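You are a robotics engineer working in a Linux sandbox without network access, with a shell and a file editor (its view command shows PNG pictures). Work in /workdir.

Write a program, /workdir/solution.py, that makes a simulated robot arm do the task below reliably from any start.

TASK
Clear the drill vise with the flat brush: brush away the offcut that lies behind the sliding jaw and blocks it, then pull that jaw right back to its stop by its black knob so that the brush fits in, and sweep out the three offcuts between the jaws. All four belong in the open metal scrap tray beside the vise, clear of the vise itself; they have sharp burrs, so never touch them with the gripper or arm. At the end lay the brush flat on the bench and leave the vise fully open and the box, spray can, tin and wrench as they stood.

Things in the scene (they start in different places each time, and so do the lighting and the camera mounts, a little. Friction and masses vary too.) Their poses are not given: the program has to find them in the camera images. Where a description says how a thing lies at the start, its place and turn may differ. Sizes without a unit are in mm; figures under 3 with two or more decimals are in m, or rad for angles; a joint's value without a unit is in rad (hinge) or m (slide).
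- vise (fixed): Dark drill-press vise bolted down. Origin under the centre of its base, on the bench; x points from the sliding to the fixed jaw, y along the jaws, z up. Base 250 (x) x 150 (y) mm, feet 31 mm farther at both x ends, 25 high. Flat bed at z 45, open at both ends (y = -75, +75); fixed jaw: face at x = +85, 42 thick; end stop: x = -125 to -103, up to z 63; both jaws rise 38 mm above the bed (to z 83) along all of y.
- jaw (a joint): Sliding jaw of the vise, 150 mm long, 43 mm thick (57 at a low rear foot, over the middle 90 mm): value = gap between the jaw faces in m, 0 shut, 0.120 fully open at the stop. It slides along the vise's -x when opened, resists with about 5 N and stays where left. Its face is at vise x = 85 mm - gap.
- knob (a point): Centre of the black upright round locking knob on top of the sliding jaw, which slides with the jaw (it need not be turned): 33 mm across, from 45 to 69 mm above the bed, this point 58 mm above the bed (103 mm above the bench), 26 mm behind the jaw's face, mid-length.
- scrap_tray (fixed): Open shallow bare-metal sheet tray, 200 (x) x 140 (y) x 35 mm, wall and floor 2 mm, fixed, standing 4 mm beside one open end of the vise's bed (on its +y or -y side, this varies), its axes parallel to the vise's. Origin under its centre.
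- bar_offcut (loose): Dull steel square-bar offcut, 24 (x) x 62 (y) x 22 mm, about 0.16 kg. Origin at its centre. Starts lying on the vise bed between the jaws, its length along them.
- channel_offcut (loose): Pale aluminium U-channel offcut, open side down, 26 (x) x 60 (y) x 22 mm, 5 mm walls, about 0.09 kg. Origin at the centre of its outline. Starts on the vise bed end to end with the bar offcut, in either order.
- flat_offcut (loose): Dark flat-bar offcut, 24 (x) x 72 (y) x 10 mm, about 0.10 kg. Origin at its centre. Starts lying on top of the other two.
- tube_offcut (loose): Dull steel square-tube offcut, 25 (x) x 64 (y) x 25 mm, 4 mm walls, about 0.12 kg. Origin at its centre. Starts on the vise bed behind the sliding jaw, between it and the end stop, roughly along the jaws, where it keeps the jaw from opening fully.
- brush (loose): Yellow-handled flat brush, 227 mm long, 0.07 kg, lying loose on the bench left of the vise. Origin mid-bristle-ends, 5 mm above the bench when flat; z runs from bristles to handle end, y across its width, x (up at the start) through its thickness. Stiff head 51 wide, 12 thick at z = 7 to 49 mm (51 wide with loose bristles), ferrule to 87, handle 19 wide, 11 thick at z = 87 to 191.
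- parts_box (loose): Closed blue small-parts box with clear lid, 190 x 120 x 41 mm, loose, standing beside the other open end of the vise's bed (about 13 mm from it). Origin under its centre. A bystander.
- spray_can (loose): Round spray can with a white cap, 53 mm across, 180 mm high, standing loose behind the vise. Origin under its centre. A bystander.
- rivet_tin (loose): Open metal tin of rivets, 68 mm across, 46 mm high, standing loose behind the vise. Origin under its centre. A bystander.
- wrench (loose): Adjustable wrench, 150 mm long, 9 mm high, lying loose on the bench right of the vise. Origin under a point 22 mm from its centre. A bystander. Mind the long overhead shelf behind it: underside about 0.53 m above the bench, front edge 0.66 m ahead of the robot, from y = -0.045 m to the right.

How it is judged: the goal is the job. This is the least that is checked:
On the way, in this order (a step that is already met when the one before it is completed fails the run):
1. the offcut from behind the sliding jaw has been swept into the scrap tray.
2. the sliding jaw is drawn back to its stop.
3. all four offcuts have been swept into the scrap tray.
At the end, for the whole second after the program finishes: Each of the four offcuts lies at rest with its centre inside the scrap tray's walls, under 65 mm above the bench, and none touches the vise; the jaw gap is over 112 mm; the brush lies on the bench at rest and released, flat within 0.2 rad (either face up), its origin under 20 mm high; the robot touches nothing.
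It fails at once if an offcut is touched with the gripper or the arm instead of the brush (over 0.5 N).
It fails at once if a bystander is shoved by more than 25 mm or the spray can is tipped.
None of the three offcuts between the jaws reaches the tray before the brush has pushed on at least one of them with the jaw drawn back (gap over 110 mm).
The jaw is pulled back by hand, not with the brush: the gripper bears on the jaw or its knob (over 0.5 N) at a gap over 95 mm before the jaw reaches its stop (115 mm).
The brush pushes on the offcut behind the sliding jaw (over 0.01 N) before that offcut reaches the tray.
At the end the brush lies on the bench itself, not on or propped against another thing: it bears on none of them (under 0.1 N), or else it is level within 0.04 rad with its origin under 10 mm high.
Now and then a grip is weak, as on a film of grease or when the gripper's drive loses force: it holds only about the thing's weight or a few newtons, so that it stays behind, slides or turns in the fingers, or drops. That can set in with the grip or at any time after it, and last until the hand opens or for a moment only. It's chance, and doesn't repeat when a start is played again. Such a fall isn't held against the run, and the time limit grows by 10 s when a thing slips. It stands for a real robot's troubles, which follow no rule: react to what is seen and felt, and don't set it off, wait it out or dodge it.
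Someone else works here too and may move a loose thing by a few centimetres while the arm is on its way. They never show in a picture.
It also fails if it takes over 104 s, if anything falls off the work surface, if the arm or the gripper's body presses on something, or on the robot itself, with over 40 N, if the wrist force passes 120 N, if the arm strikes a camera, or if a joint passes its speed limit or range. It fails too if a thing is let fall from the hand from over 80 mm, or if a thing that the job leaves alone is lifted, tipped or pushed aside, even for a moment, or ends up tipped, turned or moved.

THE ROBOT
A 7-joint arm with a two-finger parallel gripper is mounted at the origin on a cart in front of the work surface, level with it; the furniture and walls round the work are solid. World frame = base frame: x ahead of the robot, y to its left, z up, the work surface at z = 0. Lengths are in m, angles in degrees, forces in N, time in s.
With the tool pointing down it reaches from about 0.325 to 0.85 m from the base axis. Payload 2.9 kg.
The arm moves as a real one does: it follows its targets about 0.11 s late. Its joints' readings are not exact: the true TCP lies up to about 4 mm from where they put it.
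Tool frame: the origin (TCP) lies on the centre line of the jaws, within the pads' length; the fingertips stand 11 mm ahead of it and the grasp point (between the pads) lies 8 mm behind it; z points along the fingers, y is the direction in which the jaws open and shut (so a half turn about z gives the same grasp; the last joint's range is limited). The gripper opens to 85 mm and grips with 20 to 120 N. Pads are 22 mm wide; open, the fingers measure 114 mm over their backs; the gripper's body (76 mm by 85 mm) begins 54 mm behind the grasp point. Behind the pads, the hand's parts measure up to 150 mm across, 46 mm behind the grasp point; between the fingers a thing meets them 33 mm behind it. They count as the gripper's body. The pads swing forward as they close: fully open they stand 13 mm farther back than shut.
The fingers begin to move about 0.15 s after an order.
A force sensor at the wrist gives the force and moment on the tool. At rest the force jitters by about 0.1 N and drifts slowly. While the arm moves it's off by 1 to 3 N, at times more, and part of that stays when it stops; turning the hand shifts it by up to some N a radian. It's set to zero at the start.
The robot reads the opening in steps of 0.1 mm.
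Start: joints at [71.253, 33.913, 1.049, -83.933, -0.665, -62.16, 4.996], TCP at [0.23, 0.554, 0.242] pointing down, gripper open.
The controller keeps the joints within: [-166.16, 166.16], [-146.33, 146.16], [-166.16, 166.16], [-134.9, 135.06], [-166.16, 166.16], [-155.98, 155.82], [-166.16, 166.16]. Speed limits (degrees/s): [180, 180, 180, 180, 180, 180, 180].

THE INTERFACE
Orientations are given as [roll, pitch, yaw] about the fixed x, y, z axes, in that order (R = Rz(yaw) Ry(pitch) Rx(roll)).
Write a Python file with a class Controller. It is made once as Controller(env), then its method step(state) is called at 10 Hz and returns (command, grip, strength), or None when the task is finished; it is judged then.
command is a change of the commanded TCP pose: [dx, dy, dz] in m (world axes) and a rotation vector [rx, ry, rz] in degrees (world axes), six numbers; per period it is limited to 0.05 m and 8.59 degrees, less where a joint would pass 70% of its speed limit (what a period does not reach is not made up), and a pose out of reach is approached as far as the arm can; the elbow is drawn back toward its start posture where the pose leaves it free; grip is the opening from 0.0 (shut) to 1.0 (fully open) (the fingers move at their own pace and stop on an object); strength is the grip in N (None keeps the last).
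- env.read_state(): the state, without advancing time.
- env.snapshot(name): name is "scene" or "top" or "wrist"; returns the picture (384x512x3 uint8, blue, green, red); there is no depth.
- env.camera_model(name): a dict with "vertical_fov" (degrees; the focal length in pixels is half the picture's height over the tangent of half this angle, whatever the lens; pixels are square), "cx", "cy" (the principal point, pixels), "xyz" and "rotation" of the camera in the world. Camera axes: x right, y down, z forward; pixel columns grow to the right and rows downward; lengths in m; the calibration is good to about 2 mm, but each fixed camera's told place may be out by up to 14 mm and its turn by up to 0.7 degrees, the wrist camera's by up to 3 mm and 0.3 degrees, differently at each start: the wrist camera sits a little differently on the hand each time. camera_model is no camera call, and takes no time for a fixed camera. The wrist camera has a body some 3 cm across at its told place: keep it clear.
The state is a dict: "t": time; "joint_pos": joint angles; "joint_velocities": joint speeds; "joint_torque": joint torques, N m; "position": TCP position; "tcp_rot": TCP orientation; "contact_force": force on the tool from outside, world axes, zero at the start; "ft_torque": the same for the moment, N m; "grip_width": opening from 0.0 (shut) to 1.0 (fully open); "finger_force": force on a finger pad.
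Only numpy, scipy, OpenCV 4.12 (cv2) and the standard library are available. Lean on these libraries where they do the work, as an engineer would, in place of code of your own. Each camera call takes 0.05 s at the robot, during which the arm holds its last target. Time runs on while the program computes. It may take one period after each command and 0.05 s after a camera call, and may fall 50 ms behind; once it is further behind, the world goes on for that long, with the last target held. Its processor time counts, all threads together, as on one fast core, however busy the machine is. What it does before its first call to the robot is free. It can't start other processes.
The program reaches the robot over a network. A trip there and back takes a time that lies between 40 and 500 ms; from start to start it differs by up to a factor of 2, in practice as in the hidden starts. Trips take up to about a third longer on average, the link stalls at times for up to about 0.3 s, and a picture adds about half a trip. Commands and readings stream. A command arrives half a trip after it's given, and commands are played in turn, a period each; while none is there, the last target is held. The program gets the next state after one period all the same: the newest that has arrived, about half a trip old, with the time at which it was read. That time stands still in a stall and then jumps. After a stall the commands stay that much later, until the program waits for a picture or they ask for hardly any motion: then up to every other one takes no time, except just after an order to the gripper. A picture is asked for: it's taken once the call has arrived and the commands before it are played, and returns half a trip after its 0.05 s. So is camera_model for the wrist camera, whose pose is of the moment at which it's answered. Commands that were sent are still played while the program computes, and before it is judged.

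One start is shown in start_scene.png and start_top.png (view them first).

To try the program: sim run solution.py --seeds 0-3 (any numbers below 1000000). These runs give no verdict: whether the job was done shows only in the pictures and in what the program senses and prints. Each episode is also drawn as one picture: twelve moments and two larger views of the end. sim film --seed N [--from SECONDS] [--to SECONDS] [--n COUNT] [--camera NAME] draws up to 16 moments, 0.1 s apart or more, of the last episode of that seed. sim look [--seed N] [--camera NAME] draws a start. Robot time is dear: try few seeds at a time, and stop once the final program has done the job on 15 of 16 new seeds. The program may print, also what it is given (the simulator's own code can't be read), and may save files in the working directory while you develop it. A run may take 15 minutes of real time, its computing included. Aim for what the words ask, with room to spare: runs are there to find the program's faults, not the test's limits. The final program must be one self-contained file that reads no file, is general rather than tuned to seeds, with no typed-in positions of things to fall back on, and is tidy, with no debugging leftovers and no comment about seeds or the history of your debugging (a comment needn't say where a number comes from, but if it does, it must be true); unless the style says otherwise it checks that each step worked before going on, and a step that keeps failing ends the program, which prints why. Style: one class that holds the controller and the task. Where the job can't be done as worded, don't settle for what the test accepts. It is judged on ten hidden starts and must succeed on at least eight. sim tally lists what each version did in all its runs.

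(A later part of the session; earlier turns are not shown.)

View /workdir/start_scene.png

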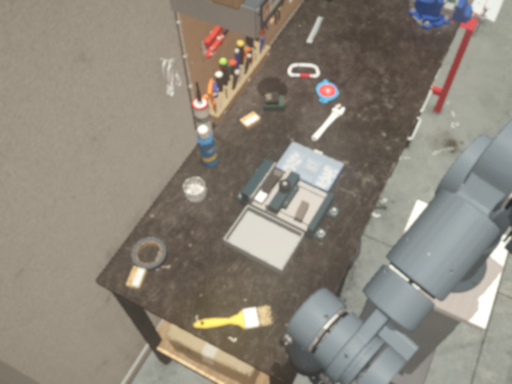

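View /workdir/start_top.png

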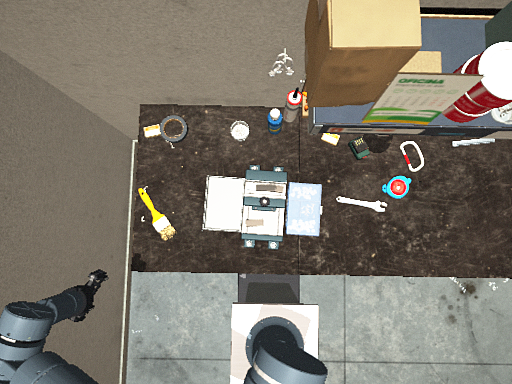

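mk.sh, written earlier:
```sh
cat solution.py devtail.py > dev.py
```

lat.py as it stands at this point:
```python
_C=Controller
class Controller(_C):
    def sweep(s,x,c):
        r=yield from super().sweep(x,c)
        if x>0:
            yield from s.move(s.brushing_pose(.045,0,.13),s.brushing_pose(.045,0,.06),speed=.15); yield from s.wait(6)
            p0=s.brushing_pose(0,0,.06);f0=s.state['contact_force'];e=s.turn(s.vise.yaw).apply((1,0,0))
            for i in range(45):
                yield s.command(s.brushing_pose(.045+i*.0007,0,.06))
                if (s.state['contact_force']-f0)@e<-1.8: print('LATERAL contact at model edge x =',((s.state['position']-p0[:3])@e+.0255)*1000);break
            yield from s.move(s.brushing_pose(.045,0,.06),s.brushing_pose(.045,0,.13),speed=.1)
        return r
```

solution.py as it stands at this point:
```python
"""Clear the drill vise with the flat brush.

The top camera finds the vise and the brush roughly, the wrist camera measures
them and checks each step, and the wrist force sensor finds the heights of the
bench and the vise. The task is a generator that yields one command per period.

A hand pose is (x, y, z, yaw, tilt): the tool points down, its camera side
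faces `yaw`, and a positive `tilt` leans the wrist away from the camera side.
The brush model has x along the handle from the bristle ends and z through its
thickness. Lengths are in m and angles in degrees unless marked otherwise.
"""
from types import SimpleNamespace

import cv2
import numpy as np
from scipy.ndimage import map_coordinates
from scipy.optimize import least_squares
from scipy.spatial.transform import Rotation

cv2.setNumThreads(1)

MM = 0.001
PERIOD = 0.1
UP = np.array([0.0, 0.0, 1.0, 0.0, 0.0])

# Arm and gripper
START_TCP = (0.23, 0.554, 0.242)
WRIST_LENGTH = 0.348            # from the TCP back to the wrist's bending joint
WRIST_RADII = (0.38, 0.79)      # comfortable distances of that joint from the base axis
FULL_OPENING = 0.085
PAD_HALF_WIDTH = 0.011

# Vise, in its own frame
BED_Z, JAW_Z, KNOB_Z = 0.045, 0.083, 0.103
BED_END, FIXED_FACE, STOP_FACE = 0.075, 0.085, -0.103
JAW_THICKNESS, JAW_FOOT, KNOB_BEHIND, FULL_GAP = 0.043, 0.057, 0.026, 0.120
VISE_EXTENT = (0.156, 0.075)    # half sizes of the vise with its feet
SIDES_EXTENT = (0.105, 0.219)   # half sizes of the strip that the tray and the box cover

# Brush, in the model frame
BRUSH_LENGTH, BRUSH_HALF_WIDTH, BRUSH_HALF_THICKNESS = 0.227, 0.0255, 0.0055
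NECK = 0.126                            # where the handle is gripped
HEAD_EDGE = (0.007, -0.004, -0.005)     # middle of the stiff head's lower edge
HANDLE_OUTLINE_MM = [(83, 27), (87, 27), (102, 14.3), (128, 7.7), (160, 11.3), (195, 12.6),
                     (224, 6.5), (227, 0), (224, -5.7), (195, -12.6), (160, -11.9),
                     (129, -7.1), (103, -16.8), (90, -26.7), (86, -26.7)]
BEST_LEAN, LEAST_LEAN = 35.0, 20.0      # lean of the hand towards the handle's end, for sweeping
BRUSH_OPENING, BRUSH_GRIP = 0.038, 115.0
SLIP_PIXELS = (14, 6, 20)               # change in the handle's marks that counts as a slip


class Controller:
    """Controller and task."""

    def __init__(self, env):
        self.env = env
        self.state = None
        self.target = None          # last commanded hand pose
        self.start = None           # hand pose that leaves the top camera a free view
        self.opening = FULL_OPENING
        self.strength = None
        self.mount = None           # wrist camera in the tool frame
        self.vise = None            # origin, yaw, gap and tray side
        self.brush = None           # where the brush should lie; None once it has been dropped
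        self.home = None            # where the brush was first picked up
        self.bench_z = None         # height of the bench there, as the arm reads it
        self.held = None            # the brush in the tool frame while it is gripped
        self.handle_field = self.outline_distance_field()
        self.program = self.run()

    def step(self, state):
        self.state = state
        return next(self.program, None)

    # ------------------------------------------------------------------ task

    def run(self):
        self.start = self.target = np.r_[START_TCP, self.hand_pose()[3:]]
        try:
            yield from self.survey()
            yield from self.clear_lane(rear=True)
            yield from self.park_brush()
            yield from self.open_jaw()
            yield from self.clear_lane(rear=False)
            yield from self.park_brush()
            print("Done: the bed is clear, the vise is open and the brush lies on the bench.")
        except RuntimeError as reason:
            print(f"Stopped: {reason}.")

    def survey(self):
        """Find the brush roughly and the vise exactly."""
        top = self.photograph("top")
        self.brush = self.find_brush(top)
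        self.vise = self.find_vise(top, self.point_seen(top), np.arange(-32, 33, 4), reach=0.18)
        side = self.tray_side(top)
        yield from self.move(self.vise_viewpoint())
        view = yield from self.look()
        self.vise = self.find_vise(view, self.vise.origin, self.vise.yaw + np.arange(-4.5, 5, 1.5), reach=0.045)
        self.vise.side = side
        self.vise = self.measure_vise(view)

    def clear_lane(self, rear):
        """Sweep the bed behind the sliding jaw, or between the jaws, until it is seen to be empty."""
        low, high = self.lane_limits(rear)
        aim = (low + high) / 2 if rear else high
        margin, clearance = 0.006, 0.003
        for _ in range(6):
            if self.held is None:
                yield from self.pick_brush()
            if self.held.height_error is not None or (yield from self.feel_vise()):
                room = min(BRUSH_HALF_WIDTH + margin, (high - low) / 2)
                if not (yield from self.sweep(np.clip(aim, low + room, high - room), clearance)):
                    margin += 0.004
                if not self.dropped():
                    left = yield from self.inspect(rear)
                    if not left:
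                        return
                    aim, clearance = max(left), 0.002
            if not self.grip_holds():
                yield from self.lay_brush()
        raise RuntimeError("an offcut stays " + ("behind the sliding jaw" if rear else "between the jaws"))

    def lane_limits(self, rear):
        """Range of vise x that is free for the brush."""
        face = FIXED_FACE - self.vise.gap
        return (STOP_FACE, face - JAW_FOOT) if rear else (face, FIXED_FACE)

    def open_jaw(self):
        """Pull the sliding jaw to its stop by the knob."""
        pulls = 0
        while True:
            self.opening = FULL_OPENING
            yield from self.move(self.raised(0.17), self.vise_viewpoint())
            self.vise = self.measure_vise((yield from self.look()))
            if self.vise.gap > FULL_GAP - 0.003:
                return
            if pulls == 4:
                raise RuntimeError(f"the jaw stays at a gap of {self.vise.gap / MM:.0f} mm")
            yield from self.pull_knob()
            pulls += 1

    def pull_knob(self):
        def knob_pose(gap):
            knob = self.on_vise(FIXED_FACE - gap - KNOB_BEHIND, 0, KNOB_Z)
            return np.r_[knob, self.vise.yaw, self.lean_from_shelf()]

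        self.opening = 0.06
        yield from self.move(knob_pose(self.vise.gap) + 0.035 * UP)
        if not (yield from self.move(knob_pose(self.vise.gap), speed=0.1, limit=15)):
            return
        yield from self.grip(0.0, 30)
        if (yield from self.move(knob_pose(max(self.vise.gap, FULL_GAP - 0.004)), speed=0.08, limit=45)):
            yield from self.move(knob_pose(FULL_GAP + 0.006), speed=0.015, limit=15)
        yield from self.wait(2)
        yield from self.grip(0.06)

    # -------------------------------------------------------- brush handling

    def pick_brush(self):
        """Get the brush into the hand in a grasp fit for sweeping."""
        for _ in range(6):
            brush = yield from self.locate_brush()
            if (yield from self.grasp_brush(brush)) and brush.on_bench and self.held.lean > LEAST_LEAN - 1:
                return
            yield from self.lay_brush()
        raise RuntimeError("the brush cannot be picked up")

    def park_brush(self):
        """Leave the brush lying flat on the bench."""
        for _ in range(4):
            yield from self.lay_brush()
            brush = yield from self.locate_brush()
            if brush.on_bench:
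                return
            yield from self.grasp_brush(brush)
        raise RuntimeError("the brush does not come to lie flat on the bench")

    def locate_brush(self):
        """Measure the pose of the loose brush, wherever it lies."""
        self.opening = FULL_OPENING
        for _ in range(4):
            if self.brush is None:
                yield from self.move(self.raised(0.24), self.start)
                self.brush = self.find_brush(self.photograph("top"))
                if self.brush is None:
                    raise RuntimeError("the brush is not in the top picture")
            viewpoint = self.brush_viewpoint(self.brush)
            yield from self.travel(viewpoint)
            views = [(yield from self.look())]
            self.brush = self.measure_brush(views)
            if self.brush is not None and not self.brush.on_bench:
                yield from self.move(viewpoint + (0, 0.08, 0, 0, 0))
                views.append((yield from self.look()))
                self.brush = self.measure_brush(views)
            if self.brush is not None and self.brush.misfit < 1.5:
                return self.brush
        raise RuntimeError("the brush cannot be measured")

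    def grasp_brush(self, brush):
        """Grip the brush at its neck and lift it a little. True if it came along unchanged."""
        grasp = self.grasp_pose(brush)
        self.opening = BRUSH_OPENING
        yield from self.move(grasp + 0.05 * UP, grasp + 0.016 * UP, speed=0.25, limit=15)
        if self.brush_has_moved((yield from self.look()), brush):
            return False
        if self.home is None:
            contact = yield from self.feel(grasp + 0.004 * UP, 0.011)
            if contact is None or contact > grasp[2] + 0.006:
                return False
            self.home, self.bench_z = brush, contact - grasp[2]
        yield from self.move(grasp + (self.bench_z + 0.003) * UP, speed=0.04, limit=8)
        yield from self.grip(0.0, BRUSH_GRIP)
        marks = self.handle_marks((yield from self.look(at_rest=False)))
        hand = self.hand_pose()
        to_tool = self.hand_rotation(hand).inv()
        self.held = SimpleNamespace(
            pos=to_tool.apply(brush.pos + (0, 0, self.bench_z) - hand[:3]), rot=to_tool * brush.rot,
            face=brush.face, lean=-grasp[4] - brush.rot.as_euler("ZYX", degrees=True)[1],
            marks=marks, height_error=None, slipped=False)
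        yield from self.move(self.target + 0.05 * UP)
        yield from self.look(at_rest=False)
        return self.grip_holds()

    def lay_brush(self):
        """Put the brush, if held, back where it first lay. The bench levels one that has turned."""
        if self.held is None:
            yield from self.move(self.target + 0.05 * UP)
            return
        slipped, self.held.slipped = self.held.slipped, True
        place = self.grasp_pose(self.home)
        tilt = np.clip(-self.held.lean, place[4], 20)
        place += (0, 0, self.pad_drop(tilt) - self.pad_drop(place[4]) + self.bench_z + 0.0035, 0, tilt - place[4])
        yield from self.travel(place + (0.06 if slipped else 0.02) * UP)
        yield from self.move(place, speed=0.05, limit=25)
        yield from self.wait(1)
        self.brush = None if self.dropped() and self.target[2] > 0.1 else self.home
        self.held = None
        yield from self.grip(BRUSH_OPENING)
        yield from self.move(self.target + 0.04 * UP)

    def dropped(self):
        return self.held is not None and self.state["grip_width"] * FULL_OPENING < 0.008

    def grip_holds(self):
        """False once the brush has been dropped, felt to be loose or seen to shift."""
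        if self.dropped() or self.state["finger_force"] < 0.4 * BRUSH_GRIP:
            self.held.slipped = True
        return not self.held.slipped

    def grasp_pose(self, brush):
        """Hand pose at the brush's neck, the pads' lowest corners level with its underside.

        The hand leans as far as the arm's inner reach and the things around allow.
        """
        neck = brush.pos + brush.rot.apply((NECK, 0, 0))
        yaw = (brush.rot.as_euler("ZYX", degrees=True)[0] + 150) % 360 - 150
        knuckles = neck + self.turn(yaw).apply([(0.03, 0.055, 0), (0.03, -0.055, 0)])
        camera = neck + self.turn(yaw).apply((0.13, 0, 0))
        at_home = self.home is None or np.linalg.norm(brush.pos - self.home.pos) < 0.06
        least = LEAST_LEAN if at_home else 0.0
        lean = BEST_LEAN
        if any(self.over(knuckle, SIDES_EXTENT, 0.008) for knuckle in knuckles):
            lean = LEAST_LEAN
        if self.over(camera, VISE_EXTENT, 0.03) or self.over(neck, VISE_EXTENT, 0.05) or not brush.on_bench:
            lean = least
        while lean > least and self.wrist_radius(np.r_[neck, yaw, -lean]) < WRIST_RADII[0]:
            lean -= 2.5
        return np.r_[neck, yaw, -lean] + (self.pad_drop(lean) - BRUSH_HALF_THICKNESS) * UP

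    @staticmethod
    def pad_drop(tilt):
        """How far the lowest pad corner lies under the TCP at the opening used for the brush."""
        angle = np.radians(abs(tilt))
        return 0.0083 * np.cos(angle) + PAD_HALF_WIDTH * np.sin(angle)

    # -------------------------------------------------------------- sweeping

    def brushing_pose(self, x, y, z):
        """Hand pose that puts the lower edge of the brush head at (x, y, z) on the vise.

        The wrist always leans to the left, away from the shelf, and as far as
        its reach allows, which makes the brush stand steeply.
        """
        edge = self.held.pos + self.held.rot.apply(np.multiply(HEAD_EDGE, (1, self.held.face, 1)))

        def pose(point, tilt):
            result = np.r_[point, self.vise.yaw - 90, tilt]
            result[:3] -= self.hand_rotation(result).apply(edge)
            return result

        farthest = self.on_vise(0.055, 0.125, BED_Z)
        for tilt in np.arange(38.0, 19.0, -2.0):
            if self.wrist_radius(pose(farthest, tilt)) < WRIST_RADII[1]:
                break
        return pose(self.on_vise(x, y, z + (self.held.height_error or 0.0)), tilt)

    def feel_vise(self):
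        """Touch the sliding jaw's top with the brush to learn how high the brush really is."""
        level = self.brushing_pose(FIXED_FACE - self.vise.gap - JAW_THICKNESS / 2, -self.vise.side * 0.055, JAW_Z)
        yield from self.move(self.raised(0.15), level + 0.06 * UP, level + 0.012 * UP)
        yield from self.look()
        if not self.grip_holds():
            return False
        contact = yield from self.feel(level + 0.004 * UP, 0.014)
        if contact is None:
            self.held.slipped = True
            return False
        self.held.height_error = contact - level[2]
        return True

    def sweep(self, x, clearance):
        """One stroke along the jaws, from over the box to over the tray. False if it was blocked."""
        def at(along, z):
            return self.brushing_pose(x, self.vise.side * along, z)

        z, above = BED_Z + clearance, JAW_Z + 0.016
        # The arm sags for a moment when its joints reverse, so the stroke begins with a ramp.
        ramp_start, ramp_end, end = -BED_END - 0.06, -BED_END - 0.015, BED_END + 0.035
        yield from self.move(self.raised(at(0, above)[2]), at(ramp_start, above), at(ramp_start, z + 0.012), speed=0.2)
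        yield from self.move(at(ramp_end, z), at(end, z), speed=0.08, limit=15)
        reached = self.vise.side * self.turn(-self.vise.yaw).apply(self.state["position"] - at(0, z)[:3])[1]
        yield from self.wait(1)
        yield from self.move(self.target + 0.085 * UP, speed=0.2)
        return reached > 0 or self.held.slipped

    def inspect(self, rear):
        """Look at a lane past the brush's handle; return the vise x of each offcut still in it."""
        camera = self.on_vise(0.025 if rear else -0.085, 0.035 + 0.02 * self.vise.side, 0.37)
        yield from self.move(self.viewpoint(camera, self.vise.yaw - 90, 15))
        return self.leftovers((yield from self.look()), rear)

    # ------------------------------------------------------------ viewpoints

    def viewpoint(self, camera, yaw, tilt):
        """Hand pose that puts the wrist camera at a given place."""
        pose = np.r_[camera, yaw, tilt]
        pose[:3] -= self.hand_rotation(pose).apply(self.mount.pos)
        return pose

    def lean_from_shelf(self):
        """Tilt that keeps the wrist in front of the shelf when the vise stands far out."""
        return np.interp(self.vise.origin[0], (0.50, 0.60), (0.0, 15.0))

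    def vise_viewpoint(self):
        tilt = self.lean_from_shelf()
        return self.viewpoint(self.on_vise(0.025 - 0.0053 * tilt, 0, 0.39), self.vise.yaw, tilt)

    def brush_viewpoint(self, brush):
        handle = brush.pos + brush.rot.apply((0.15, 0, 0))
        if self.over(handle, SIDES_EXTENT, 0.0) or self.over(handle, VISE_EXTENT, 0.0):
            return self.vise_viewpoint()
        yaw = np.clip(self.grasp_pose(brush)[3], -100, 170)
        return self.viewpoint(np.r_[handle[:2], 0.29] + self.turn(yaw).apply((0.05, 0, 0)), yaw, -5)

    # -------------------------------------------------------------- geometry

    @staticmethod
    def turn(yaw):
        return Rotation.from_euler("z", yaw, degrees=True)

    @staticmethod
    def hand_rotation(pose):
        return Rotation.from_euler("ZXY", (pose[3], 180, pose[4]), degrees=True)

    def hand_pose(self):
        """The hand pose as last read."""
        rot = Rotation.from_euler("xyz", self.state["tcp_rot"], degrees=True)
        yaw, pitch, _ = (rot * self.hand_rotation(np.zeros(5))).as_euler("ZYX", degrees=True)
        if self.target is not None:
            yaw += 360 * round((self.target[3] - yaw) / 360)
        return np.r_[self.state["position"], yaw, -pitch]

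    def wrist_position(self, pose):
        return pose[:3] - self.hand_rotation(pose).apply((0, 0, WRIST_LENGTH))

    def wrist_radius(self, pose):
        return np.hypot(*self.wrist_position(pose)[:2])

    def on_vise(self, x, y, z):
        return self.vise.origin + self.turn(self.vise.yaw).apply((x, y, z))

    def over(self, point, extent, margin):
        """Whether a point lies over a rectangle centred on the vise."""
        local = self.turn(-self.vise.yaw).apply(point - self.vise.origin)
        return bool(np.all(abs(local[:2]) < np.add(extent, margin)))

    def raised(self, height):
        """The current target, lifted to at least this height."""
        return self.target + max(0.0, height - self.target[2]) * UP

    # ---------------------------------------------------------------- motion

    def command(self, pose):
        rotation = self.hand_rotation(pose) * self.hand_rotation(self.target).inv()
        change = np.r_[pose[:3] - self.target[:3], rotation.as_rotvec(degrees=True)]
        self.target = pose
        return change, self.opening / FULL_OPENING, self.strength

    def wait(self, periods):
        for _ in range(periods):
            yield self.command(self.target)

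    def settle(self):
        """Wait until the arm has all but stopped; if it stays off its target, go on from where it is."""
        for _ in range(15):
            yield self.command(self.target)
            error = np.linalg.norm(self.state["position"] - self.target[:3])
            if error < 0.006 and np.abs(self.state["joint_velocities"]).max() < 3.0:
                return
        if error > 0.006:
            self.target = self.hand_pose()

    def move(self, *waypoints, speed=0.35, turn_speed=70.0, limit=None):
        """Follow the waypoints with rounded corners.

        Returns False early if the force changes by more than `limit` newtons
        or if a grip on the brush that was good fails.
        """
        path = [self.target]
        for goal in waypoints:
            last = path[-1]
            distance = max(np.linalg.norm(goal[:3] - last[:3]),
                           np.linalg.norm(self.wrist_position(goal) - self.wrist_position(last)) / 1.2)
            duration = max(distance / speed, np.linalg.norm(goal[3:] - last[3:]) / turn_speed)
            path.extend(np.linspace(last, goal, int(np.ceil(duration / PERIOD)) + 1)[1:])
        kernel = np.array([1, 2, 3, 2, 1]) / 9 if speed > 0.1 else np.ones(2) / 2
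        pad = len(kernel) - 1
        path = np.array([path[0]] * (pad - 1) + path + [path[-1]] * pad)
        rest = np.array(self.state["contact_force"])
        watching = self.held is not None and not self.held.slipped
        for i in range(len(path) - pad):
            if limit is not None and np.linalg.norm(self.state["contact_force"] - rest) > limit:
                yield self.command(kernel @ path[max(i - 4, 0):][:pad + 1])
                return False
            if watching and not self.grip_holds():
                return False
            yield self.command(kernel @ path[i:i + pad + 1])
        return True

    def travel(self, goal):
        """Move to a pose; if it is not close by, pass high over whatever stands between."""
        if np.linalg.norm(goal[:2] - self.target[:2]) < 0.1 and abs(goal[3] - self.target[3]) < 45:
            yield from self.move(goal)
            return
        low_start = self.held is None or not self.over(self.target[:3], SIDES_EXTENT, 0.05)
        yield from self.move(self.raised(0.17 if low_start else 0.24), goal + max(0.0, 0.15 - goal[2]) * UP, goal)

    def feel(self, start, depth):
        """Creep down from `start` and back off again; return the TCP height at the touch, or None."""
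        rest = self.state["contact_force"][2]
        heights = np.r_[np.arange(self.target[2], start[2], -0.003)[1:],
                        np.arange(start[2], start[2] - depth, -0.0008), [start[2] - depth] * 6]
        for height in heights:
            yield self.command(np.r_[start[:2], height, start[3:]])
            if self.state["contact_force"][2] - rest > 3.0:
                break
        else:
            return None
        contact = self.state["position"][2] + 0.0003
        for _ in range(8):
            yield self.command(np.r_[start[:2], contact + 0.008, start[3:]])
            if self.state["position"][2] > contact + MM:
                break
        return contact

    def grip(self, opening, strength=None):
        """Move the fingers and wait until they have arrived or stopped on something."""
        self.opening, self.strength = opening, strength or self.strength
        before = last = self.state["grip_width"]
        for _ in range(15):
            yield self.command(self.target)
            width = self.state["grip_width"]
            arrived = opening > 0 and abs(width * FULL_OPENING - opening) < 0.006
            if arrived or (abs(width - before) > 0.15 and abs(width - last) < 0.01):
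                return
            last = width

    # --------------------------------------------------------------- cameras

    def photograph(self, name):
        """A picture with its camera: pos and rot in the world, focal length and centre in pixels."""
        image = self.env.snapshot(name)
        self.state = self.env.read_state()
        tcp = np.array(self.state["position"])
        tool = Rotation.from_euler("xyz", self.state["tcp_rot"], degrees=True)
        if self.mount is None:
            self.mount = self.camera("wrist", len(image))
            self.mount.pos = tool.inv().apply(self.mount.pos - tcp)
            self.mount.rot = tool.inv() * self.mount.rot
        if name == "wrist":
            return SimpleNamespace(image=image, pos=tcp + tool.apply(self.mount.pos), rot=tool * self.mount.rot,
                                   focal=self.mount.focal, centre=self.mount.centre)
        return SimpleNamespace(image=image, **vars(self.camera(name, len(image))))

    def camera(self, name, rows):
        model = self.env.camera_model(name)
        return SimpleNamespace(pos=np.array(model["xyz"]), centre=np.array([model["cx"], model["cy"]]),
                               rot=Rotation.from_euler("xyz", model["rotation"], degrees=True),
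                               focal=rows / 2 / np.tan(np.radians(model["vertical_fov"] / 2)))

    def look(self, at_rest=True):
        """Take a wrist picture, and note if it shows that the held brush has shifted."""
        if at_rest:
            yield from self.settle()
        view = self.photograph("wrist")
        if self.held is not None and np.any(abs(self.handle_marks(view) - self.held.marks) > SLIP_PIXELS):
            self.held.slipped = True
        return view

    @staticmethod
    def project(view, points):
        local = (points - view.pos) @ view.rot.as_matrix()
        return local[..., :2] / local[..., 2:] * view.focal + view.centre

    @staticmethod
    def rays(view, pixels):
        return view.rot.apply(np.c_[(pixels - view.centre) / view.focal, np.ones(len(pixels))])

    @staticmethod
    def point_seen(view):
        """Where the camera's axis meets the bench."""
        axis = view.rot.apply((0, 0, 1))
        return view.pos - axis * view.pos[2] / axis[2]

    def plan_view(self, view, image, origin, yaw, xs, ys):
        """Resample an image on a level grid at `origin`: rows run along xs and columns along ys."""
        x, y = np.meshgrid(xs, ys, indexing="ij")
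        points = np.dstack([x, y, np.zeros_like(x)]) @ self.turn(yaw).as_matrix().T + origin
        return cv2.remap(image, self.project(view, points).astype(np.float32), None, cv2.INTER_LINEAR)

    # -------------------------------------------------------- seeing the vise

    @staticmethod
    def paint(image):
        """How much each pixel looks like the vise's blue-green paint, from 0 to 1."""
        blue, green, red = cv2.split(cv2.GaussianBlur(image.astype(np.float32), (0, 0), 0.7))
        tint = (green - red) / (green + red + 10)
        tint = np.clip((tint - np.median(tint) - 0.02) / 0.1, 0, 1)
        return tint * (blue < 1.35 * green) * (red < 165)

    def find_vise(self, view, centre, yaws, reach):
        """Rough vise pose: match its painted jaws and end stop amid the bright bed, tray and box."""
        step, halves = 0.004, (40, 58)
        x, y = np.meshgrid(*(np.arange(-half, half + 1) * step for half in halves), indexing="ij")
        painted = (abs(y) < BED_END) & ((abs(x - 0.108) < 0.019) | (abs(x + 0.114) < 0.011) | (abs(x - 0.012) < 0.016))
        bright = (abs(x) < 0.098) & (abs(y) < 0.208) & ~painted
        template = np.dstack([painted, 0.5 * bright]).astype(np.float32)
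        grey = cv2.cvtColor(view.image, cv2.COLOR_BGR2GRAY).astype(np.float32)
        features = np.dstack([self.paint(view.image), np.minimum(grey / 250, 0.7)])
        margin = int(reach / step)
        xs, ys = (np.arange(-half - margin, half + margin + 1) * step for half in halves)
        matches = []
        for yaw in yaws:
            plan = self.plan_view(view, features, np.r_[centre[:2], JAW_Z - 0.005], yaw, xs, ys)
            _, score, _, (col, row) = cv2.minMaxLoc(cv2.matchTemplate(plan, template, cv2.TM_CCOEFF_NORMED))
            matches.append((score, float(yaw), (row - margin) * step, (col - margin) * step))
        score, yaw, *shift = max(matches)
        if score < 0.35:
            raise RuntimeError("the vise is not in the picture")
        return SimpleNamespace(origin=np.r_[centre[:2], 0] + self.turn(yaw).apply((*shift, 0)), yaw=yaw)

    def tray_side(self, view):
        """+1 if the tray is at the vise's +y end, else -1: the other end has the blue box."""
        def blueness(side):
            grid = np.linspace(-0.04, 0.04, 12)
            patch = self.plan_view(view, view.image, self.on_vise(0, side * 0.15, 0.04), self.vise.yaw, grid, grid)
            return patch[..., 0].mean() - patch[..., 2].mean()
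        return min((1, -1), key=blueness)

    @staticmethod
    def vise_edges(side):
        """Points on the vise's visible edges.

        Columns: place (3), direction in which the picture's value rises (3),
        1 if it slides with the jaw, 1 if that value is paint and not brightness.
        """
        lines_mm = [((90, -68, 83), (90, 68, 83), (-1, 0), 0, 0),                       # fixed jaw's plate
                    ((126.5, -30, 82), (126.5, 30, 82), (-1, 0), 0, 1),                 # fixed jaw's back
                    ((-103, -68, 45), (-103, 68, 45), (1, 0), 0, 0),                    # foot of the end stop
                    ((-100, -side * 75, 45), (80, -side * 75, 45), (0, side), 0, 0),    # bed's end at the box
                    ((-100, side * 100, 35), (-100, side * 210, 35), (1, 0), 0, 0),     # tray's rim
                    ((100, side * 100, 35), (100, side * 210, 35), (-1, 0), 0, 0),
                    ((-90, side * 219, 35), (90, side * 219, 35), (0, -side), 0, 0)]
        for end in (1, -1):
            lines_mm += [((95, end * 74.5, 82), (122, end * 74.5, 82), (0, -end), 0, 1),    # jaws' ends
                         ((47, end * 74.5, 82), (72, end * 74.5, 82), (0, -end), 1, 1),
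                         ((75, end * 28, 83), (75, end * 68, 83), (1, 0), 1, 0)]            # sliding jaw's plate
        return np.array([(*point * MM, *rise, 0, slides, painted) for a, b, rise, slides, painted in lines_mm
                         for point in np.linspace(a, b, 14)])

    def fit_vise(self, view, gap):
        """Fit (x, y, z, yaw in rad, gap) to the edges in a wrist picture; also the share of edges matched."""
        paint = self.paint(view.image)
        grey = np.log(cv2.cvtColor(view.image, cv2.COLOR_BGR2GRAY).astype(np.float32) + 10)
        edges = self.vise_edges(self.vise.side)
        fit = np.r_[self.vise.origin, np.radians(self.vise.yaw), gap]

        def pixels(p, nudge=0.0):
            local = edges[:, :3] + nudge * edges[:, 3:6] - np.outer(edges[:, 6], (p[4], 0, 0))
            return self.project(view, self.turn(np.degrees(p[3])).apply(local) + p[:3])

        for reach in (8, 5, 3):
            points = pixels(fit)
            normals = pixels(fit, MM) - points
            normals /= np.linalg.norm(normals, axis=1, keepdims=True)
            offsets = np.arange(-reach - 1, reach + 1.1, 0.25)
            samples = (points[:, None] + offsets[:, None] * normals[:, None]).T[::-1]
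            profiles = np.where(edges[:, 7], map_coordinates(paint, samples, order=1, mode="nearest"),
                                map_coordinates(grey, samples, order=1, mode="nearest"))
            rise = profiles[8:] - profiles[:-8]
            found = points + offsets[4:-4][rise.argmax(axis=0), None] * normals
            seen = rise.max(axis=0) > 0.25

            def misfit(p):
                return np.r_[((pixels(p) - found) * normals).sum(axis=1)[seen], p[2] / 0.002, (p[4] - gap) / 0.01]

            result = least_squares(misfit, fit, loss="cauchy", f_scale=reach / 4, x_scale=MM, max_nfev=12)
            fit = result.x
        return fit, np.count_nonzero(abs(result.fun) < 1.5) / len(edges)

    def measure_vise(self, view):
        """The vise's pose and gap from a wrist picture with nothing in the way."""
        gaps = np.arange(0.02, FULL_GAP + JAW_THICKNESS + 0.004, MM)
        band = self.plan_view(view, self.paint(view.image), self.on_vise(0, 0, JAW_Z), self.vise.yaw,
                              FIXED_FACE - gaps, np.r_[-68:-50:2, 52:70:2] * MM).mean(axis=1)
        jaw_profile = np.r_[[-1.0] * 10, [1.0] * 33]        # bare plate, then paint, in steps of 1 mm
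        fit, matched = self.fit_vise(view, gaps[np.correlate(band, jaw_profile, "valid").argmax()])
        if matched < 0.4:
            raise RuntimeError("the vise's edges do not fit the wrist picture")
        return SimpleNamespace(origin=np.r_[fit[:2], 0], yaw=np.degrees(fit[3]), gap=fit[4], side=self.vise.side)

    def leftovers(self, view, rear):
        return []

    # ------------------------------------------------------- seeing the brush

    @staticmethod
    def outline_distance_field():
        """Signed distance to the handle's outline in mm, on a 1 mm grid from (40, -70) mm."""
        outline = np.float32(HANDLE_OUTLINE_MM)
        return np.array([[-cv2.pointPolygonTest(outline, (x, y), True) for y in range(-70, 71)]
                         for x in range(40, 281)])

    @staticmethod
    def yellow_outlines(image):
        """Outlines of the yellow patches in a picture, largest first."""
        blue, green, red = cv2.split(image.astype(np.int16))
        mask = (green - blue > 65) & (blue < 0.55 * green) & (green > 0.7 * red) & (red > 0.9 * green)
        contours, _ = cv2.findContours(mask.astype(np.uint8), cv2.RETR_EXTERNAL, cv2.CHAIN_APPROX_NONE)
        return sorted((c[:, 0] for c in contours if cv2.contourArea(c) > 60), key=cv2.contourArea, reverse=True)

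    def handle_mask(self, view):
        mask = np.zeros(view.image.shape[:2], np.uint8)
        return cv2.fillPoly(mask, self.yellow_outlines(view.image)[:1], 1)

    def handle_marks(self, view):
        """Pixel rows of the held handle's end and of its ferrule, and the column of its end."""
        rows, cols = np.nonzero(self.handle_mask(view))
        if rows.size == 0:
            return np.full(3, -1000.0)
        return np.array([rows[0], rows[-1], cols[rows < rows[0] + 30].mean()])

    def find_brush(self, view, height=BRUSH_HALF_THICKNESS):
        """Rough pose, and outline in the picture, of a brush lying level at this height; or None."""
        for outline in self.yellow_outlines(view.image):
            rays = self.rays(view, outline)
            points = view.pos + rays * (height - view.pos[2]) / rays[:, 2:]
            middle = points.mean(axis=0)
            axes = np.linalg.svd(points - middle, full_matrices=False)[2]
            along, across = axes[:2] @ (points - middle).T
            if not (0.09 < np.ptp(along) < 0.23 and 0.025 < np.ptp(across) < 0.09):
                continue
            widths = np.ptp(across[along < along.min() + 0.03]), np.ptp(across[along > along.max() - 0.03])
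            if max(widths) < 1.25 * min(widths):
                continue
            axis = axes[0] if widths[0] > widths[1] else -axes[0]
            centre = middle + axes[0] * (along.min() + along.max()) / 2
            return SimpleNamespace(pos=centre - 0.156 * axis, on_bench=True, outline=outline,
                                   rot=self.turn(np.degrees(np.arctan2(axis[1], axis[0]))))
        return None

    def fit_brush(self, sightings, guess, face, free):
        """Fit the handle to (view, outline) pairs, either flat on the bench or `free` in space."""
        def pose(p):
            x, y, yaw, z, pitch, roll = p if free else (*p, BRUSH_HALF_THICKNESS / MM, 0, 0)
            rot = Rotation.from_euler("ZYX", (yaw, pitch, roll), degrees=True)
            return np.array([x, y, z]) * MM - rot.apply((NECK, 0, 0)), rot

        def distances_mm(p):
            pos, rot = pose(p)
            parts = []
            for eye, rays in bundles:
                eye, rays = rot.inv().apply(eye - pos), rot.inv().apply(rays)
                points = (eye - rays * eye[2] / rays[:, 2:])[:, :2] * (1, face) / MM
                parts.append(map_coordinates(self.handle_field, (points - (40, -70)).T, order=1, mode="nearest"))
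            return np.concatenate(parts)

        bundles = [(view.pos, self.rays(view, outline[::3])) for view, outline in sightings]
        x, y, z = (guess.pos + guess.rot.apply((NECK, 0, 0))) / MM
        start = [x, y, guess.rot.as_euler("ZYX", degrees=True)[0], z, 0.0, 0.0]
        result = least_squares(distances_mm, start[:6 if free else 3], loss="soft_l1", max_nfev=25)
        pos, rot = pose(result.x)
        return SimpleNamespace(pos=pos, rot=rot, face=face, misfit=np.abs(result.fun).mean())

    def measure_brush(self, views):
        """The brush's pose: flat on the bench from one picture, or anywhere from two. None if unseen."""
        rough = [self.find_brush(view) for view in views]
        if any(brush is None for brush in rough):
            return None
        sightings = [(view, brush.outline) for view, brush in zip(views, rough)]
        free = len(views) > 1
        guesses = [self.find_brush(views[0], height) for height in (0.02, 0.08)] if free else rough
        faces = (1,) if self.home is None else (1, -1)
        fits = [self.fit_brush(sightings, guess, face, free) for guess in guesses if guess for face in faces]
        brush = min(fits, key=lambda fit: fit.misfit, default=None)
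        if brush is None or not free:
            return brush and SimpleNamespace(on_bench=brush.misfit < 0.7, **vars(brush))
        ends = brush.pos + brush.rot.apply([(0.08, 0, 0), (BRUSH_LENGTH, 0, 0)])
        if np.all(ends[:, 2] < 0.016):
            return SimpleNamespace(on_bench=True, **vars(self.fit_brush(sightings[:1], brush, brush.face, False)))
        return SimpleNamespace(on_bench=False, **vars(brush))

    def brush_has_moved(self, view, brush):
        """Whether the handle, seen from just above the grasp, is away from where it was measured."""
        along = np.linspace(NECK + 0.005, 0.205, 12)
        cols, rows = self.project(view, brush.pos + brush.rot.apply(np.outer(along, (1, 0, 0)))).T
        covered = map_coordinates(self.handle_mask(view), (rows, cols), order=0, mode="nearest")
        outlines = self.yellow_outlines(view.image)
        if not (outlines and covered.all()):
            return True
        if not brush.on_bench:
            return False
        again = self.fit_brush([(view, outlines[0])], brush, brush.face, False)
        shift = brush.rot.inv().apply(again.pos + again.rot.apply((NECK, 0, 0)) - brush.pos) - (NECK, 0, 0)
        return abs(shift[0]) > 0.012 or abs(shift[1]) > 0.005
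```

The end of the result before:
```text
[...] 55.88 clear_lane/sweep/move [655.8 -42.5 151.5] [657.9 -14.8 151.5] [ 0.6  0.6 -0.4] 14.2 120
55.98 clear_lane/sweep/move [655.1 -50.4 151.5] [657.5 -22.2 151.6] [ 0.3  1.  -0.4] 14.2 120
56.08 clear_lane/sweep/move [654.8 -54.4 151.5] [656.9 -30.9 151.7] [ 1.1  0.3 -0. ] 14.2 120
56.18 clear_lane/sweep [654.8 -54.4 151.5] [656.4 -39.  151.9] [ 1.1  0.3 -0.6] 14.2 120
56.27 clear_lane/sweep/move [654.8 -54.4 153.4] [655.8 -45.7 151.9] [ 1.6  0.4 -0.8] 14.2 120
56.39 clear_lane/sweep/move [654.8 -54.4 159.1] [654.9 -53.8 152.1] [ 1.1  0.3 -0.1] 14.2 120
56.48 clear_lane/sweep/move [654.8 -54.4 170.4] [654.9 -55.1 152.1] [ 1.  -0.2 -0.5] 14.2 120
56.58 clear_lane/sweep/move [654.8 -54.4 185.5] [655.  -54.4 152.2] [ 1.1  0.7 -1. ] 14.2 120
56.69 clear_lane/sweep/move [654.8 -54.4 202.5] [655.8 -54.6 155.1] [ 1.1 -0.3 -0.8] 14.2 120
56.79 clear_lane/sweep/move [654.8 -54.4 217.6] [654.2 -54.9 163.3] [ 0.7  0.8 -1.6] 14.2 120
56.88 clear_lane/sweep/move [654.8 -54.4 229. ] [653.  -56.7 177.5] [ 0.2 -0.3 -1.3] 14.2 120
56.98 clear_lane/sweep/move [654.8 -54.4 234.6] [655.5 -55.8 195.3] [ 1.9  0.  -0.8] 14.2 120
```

```bash
cd /workdir; python3 - <<'E'
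s=open('solution.py').read()
def rep(a,b):
    global s
    assert s.count(a)==1,a
    s=s.replace(a,b)
def between(a,b,new):
    global s
    i=s.index(a);j=s.index(b,i);s=s[:i]+new+s[j:]
rep("0.038, 115.0","0.038, 90.0")
rep("NECK = 0.126 ","NECK = 0.132 ")
rep("HEAD_EDGE = (0.007, -0.004, -0.005)     #","HEAD_EDGE = (0.007, 0.0, -0.005)        #")
rep("BEST_LEAN, LEAST_LEAN = 35.0, 20.0      # lean of the hand towards the handle's end, for sweeping","GRASP_LEAN = 22.0                       # the hand leans this far towards the handle's end")
between("    def clear_lane","    def lane_limits",'''    def clear_lane(self, rear):
        """Sweep the bed behind the sliding jaw, or between the jaws, until it is seen to be empty."""
        low, high = self.lane_limits(rear)
        aim = (low + high) / 2 if rear else high
        clearance = 0.003
        for _ in range(6):
            if self.held is None:
                yield from self.pick_brush()
            if self.held.height_error is not None or (yield from self.feel_vise()):
                yield from self.sweep(aim, low, high, clearance)
                left = yield from self.inspect(rear)
                if not left:
                    return
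                aim, clearance = max(left), 0.002
            if not self.grip_holds():
                yield from self.lay_brush()
        raise RuntimeError("an offcut stays " + ("behind the sliding jaw" if rear else "between the jaws"))

''')
rep("brush.on_bench and self.held.lean > LEAST_LEAN - 1:","brush.on_bench and self.held.lean > GRASP_LEAN - 1:")
between("    def grasp_brush","    def dropped",'''    def grasp_brush(self, brush):
        """Grip the brush at its neck and lift it a little. True if it came along unchanged."""
        grasp = self.grasp_pose(brush)
        if self.to_vise(grasp[:3])[0] > FIXED_FACE + 0.025:
            raise RuntimeError("the brush lies among the things behind the vise, out of safe reach")
        self.opening = BRUSH_OPENING
        yield from self.move(self.raised(grasp[2] + 0.05), grasp + 0.05 * UP, grasp + 0.016 * UP, speed=0.25, limit=15)
        if self.brush_has_moved((yield from self.look()), brush):
            return False
        if self.home is None:
            contact = yield from self.feel(grasp + 0.005 * UP, 0.012)
            if contact is None or contact > grasp[2] + 0.006:
                return False
            self.home, self.bench_z = brush, contact - grasp[2]
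        if (yield from self.move(grasp + (self.bench_z + 0.002) * UP, speed=0.04, limit=8)):
            yield from self.reach_height()
        yield from self.grip(0.0, BRUSH_GRIP)
        marks = self.handle_marks((yield from self.look(at_rest=False)))
        hand = self.hand_pose()
        to_tool = self.hand_rotation(hand).inv()
        self.held = SimpleNamespace(
            pos=to_tool.apply(brush.pos + (0, 0, self.bench_z) - hand[:3]), rot=to_tool * brush.rot,
            lean=-grasp[4] - brush.rot.as_euler("ZYX", degrees=True)[1], rise=hand[2] - grasp[2],
            marks=marks, height_error=None, slipped=False)
        yield from self.move(self.target + 0.05 * UP)
        yield from self.wait(1)
        yield from self.look(at_rest=False)
        return self.grip_holds()

    def lay_brush(self):
        """Put the brush, if held, back where it first lay. The bench levels one that has turned."""
        if self.held is None:
            yield from self.move(self.target + 0.04 * UP)
            return
        place = self.grasp_pose(self.home, np.clip(self.held.lean, -GRASP_LEAN, GRASP_LEAN))
        place[2] += self.held.rise + MM
        was_near = np.linalg.norm(place[:2] - self.target[:2]) < 0.06
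        if not self.dropped():
            yield from self.travel(place + (0.02 if self.grip_holds() else 0.06) * UP)
        if self.dropped():
            self.brush, self.held = self.home if was_near else None, None
            return
        yield from self.move(place, speed=0.05, limit=25)
        yield from self.wait(1)
        self.brush, self.held = self.home, None
        yield from self.grip(BRUSH_OPENING)
        yield from self.move(self.target + 0.04 * UP)

''')
between("    def grasp_pose","    # ------------------------------------------------------------"[:10]+"",'''    def grasp_pose(self, brush, lean=None):
        """Hand pose at the brush's neck, the pads' lowest corners level with its underside.

        A brush that has fallen on the vise, or too near the robot, is gripped from straight above.
        """
        neck = brush.pos + brush.rot.apply((NECK, 0, 0))
        yaw = (brush.rot.as_euler("ZYX", degrees=True)[0] + 150) % 360 - 150
        if lean is None:
            cramped = (self.over(neck, VISE_EXTENT, 0.04)
                       or self.wrist_radius(np.r_[neck, yaw, -GRASP_LEAN]) < WRIST_RADII[0])
            lean = GRASP_LEAN if brush.on_bench and (self.home is None or not cramped) else 0.0
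        angle = np.radians(abs(lean))
        pad_drop = PAD_AHEAD * np.cos(angle) + PAD_HALF_WIDTH * np.sin(angle)
        return np.r_[neck, yaw, -lean] + (pad_drop - BRUSH_HALF_THICKNESS) * UP

''')
rep("PAD_HALF_WIDTH = 0.011\n","PAD_HALF_WIDTH = 0.011\nPAD_AHEAD = 0.009               # fingertips ahead of the TCP at the opening used for the brush\n")
rep("WRIST_RADII = (0.38, 0.79)      # comfortable","WRIST_RADII = (0.35, 0.79)      # usable")
rep("self.held.rot.apply(np.multiply(HEAD_EDGE, (1, self.held.face, 1)))","self.held.rot.apply(HEAD_EDGE)")
rep("np.arange(38.0, 19.0, -2.0)","np.arange(46.0, 25.0, -2.0)")
rep("level + 0.06 * UP, level + 0.012 * UP)\n","level + 0.06 * UP, level + 0.012 * UP, watch=True)\n")
between("    def sweep","    def inspect",'''    def sweep(self, aim, low, high, clearance):
        """One stroke from over the box to over the tray, as near `aim` as the lane's walls allow."""
        def at(along, z, margin):
            room = min(BRUSH_HALF_WIDTH + margin, (high - low) / 2)
            return self.brushing_pose(np.clip(aim, low + room, high - room), self.vise.side * along, z)

        # The stroke begins with a ramp, as the arm sags for a moment when its joints
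        # reverse, and keeps well off the walls until the brush is past their ends.
        z, above = BED_Z + clearance, JAW_Z + 0.016
        start = at(-BED_END - 0.06, z + 0.012, 0.013)
        stroke = (at(-BED_END - 0.015, z, 0.013), at(-BED_END + 0.02, z, 0.013),
                  at(-0.02, z, 0.007), at(BED_END + 0.035, z, 0.007))
        overhead = start + (above - z - 0.012) * UP
        if (yield from self.move(self.raised(overhead[2]), overhead, start, speed=0.2, watch=True)):
            yield from self.move(*stroke, speed=0.08, limit=10, watch=True)
            yield from self.wait(1)
        yield from self.move(self.raised(overhead[2] + 0.035), speed=0.2)

''')
rep("        if self.over(handle, SIDES_EXTENT, 0.0) or self.over(handle, VISE_EXTENT, 0.0):\n","        x, y, _ = self.to_vise(handle)\n        if x > -SIDES_EXTENT[0] and y < SIDES_EXTENT[1] or x > VISE_EXTENT[0]:\n")
rep('''        local = self.turn(-self.vise.yaw).apply(point - self.vise.origin)
        return bool(np.all(abs(local[:2]) < np.add(extent, margin)))''','''        return bool(np.all(abs(self.to_vise(point)[:2]) < np.add(extent, margin)))''')
rep('''    def over(self''','''    def to_vise(self, point):
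        return self.turn(-self.vise.yaw).apply(point - self.vise.origin)

    def over(self''')
rep("limit=None):","limit=None, watch=False):")
rep("        or if a grip on the brush that was good fails.","        or, with `watch`, if the grip on the brush fails.")
rep("        watching = self.held is not None and not self.held.slipped\n","")
rep("if watching and not","if watch and not")
rep('''            yield self.command(np.r_[start[:2], contact + 0.008, start[3:]])
            if self.state["position"][2] > contact + MM:''','''            yield self.command(np.r_[start[:2], contact + 0.005, start[3:]])
            if self.state["contact_force"][2] - rest < 2.0:''')
rep('''    def move(self, *way''','''    def reach_height(self):
        """Wait until the joints' friction has let the hand arrive at its target height."""
        for waited in range(10):
            yield self.command(self.target)
            if waited > 0 and abs(self.state["position"][2] - self.target[2]) < MM:
                return

    def move(self, *way''')
rep("brush.misfit < 0.7,","brush.misfit < 0.8,")
open('solution.py','w').write(s)
E
sed -n '/def grasp_pose/,/def brushing_pose/p' solution.py | tail -8
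sed -i 's/def sweep(s,x,c)/def sweep(s,x,*c)/; s/super().sweep(x,c)/super().sweep(x,*c)/' lat.py;  sh mk.sh; cat dev.py lat.py > dev2.py; sim run dev2.py --seeds 24,11,17 | cut -c1-220 | head -150
```

```text
            lean = GRASP_LEAN if brush.on_bench and (self.home is None or not cramped) else 0.0
        angle = np.radians(abs(lean))
        pad_drop = PAD_AHEAD * np.cos(angle) + PAD_HALF_WIDTH * np.sin(angle)
        return np.r_[neck, yaw, -lean] + (pad_drop - BRUSH_HALF_THICKNESS) * UP

    # -------------------------------------------------------------- sweeping

    def brushing_pose(self, x, y, z):
seed 24: ran (76.54 s, 0.23 s of it while the program computed)
  peaks (forces smoothed over 0.04 s; joint_speed as a share of its limit): {'wrist_N': 69.03, 'joint_speed': 0.48}; upsets: ['brush was moved 35 mm at 4.8 s']
  printed:
      3.3-  3.3  measure_vise: origin=[0.6326 0.0534 0.    ] yaw=0.1119 gap=0.0452 side=1.0
      0.0-  3.3 survey: None
      7.0-  7.0   measure_brush: on_bench=1.0 pos=[0.4761 0.4201 0.0055] rot=[-98.9   0.    0. ] face=1.0 misfit=0.6716
      8.7-  8.7    brush_has_moved: False
     12.9- 12.9    handle_marks: [ 44.    294.    257.751]
     13.8- 13.8    handle_marks: [ 45.     294.     257.4924]
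      7.0- 13.8   grasp_brush: True
      3.3- 13.8  pick_brush: (None, np.float64(-0.0003744683339167807), 16.0)
     16.3- 16.3   handle_marks: [ 44.     294.     257.2282]
     13.8- 18.1  feel_vise: (True, np.float64(0.0015838960309084438))
     18.1- 23.8  sweep: None
     25.4- 25.4   handle_marks: [ 45.     293.     260.3533]
     25.4- 25.4   leftovers: []
     23.8- 25.4  inspect: []
      3.3- 25.4 clear_lane: None
     25.4- 28.9  lay_brush: None
     30.5- 30.5  measure_brush: on_bench=1.0 pos=[0.4814 0.4207 0.0055] rot=[-99.5   0.    0. ] face=1.0 misfit=0.5811
     25.4- 30.5 park_brush: None
     34.2- 34.2  measure_vise: origin=[0.6319 0.0538 0.    ] yaw=0.065 gap=0.0446 side=1.0
     34.2- 38.7  pull_knob: None
     40.1- 40.1  measure_vise: origin=[0.6322 0.0533 0.    ] yaw=0.1118 gap=0.1195 side=1.0
     30.5- 40.1 open_jaw: None
     43.7- 43.7   measure_brush: on_bench=1.0 pos=[0.4815 0.4195 0.0055] rot=[-99.5   0.    0. ] face=1.0 misfit=0.5532
     45.4- 45.4    brush_has_moved: False
     47.0- 47.0    handle_marks: [ 42.     292.     262.1211]
     47.9- 47.9    handle_marks: [ 23.     233.     260.7407]
     43.7- 47.9   grasp_brush: False
     47.9- 47.9   lay_brush: None
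     49.5- 49.5   measure_brush: on_bench=1.0 pos=[0.4905 0.42   0.0055] rot=[-101.5    0.     0. ] face=1.0 misfit=0.5635
     51.1- 51.1    brush_has_moved: False
     52.6- 52.6    handle_marks: [ 36.    290.    256.716]
     53.7- 53.7    handle_marks: [ 36.     290.     256.5224]
     49.5- 53.7   grasp_brush: True
     40.1- 53.7  pick_brush: (None, np.float64(-0.0003744683339167807), 15.8)
     56.1- 56.1   handle_marks: [ 35.     290.     256.8939]
     53.7- 58.1  feel_vise: (True, np.float64(1.8723199417425285e-05))
     58.1- 63.9  sweep: None
    LATERAL contact at model edge x = 81.37008057736615
     70.6- 70.6   handle_marks: [ 37.     287.     262.1251]
     70.6- 70.6   leftovers: []
     69.1- 70.6  inspect: []
     40.1- 70.6 clear_lane: None
     70.6- 73.8  lay_brush: None
     75.2- 75.2  measure_brush: on_bench=1.0 pos=[0.4831 0.4175 0.0055] rot=[-100.2    0.     0. ] face=1.0 misfit=0.4993
     70.6- 75.2 park_brush: None
    Done: the bed is clear, the vise is open and the brush lies on the bench.
seed 11: ran (75.2 s, 0.29 s of it while the program computed)
  peaks (forces smoothed over 0.04 s; joint_speed as a share of its limit): {'wrist_N': 44.44, 'joint_speed': 0.36}
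  printed:
      4.0-  4.0  measure_vise: origin=[0.5552 0.0974 0.    ] yaw=-13.7064 gap=0.0404 side=1.0
      0.0-  4.0 survey: None
      6.1-  6.1   measure_brush: on_bench=1.0 pos=[0.3518 0.4383 0.0055] rot=[18.4  0.   0. ] face=1.0 misfit=0.4899
      7.6-  7.6    brush_has_moved: False
     11.9- 11.9    handle_marks: [ 49.     297.     267.5016]
     12.8- 12.8    handle_marks: [ 49.     297.     267.3952]
      6.1- 12.8   grasp_brush: True
      4.0- 12.8  pick_brush: (None, np.float64(-0.00018003488630389912), 16.0)
     17.6- 17.6   handle_marks: [ 50.     297.     267.1635]
     12.8- 19.5  feel_vise: (True, np.float64(-0.0019482256910137163))
     19.5- 25.2  sweep: None
     26.7- 26.7   handle_marks: [ 50.     297.     269.3945]
     26.7- 26.7   leftovers: []
     25.2- 26.7  inspect: []
      4.0- 26.7 clear_lane: None
     26.7- 31.2  lay_brush: None
     32.6- 32.6  measure_brush: on_bench=1.0 pos=[0.3501 0.4399 0.0055] rot=[17.3  0.   0. ] face=1.0 misfit=0.5376
     26.7- 32.6 park_brush: None
     34.7- 34.7  measure_vise: origin=[0.5552 0.0971 0.    ] yaw=-13.707 gap=0.0406 side=1.0
     34.7- 39.6  pull_knob: None
     41.2- 41.2  measure_vise: origin=[0.555  0.0999 0.    ] yaw=-13.4678 gap=0.1192 side=1.0
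     32.6- 41.2 open_jaw: None
     43.2- 43.2   measure_brush: on_bench=1.0 pos=[0.3505 0.4403 0.0055] rot=[17.4  0.   0. ] face=1.0 misfit=0.4981
     44.9- 44.9    brush_has_moved: False
     46.5- 46.5    handle_marks: [ 45.     294.     266.8825]
     47.4- 47.4    handle_marks: [ 46.     294.     266.9713]
     43.2- 47.4   grasp_brush: True
     41.2- 47.4  pick_brush: (None, np.float64(-0.00018003488630389912), 15.7)
     52.0- 52.0   handle_marks: [ 45.    294.    267.001]
     47.4- 54.0  feel_vise: (True, np.float64(-0.0024327185928054718))
     54.0- 59.8  sweep: None
    LATERAL contact at model edge x = 88.30101350348065
     67.8- 67.8   handle_marks: [ 47.     291.     270.9719]
     67.8- 67.8   leftovers: []
     66.2- 67.8  inspect: []
     41.2- 67.8 clear_lane: None
     67.8- 72.3  lay_brush: None
     73.8- 73.8  measure_brush: on_bench=1.0 pos=[0.3509 0.4413 0.0055] rot=[16.9  0.   0. ] face=1.0 misfit=0.5162
     67.8- 73.8 park_brush: None
    Done: the bed is clear, the vise is open and the brush lies on the bench.
seed 17: ran (71.79 s, 0.38 s of it while the program computed)
  peaks (forces smoothed over 0.04 s; joint_speed as a share of its limit): {'wrist_N': 31.08, 'joint_speed': 0.44}
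  printed:
      3.5-  3.5  measure_vise: origin=[0.5781 0.1088 0.    ] yaw=-3.9589 gap=0.0416 side=-1.0
      0.0-  3.5 survey: None
      7.2-  7.2   measure_brush: on_bench=1.0 pos=[0.4552 0.4404 0.0055] rot=[-104.6    0.     0. ] face=1.0 misfit=0.4701
      9.0-  9.0    brush_has_moved: False
     12.9- 12.9    handle_marks: [ 37.     293.     262.8822]
     13.8- 13.8    handle_marks: [ 37.     292.     262.7785]
      7.2- 13.8   grasp_brush: True
      3.5- 13.8  pick_brush: (None, np.float64(-0.00026650276364107925), 15.5)
     16.3- 16.3   handle_marks: [ 37.     292.     262.9384]
     13.8- 18.2  feel_vise: (True, np.float64(0.0007567035589862714))
     18.2- 23.9  sweep: None
     25.6- 25.6   handle_marks: [ 38.     291.     267.2545]
     25.6- 25.6   leftovers: []
     23.9- 25.6  inspect: []
      3.5- 25.6 clear_lane: None
     25.6- 29.1  lay_brush: None
     30.9- 30.9  measure_brush: on_bench=1.0 pos=[0.4597 0.4399 0.0055] rot=[-106.    0.    0.] face=1.0 misfit=0.4625
     25.6- 30.9 park_brush: None
     34.5- 34.5  measure_vise: origin=[0.5771 0.1087 0.    ] yaw=-3.9166 gap=0.0415 side=-1.0
     34.5- 39.1  pull_knob: None
     40.6- 40.6  measure_vise: origin=[0.5783 0.1085 0.    ] yaw=-4.0309 gap=0.1199 side=-1.0
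     30.9- 40.6 open_jaw: None
     44.2- 44.2   measure_brush: on_bench=1.0 pos=[0.4592 0.4394 0.0055] rot=[-106.    0.    0.] face=1.0 misfit=0.49
     46.0- 46.0    brush_has_moved: False
     47.6- 47.6    handle_marks: [ 38.     295.     263.8367]
     48.6- 48.6    handle_marks: [ 38.     294.     263.8002]
     44.2- 48.6   grasp_brush: True
     40.6- 48.6  pick_brush: (None, np.float64(-0.00026650276364107925), 15.8)
     51.0- 51.0   handle_marks: [ 38.     294.     263.8268]
     48.6- 52.8  feel_vise: (True, np.float64(0.0005474956094435046))
     52.8- 58.6  sweep: None
    LATERAL contact at model edge x = 82.55645709371072
     65.6- 65.6   handle_marks: [ 38.     296.     268.1092]
     65.6- 65.6   leftovers: []
     64.2- 65.6  inspect: []
     40.6- 65.6 clear_lane: None
     65.6- 68.8  lay_brush: None
     70.4- 70.4  measure_brush: on_bench=1.0 pos=[0.4595 0.4408 0.0055] rot=[-106.1    0.     0. ] face=1.0 misfit=0.4576
     65.6- 70.4 park_brush: None
    Done: the bed is clear, the vise is open and the brush lies on the bench.
seed 11 drawn, picture: /workdir/pics/film_14_11.png
seed 17 drawn, picture: /workdir/pics/film_14_17.png
seed 24 drawn, picture: /workdir/pics/film_14_24.png
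3 run
```

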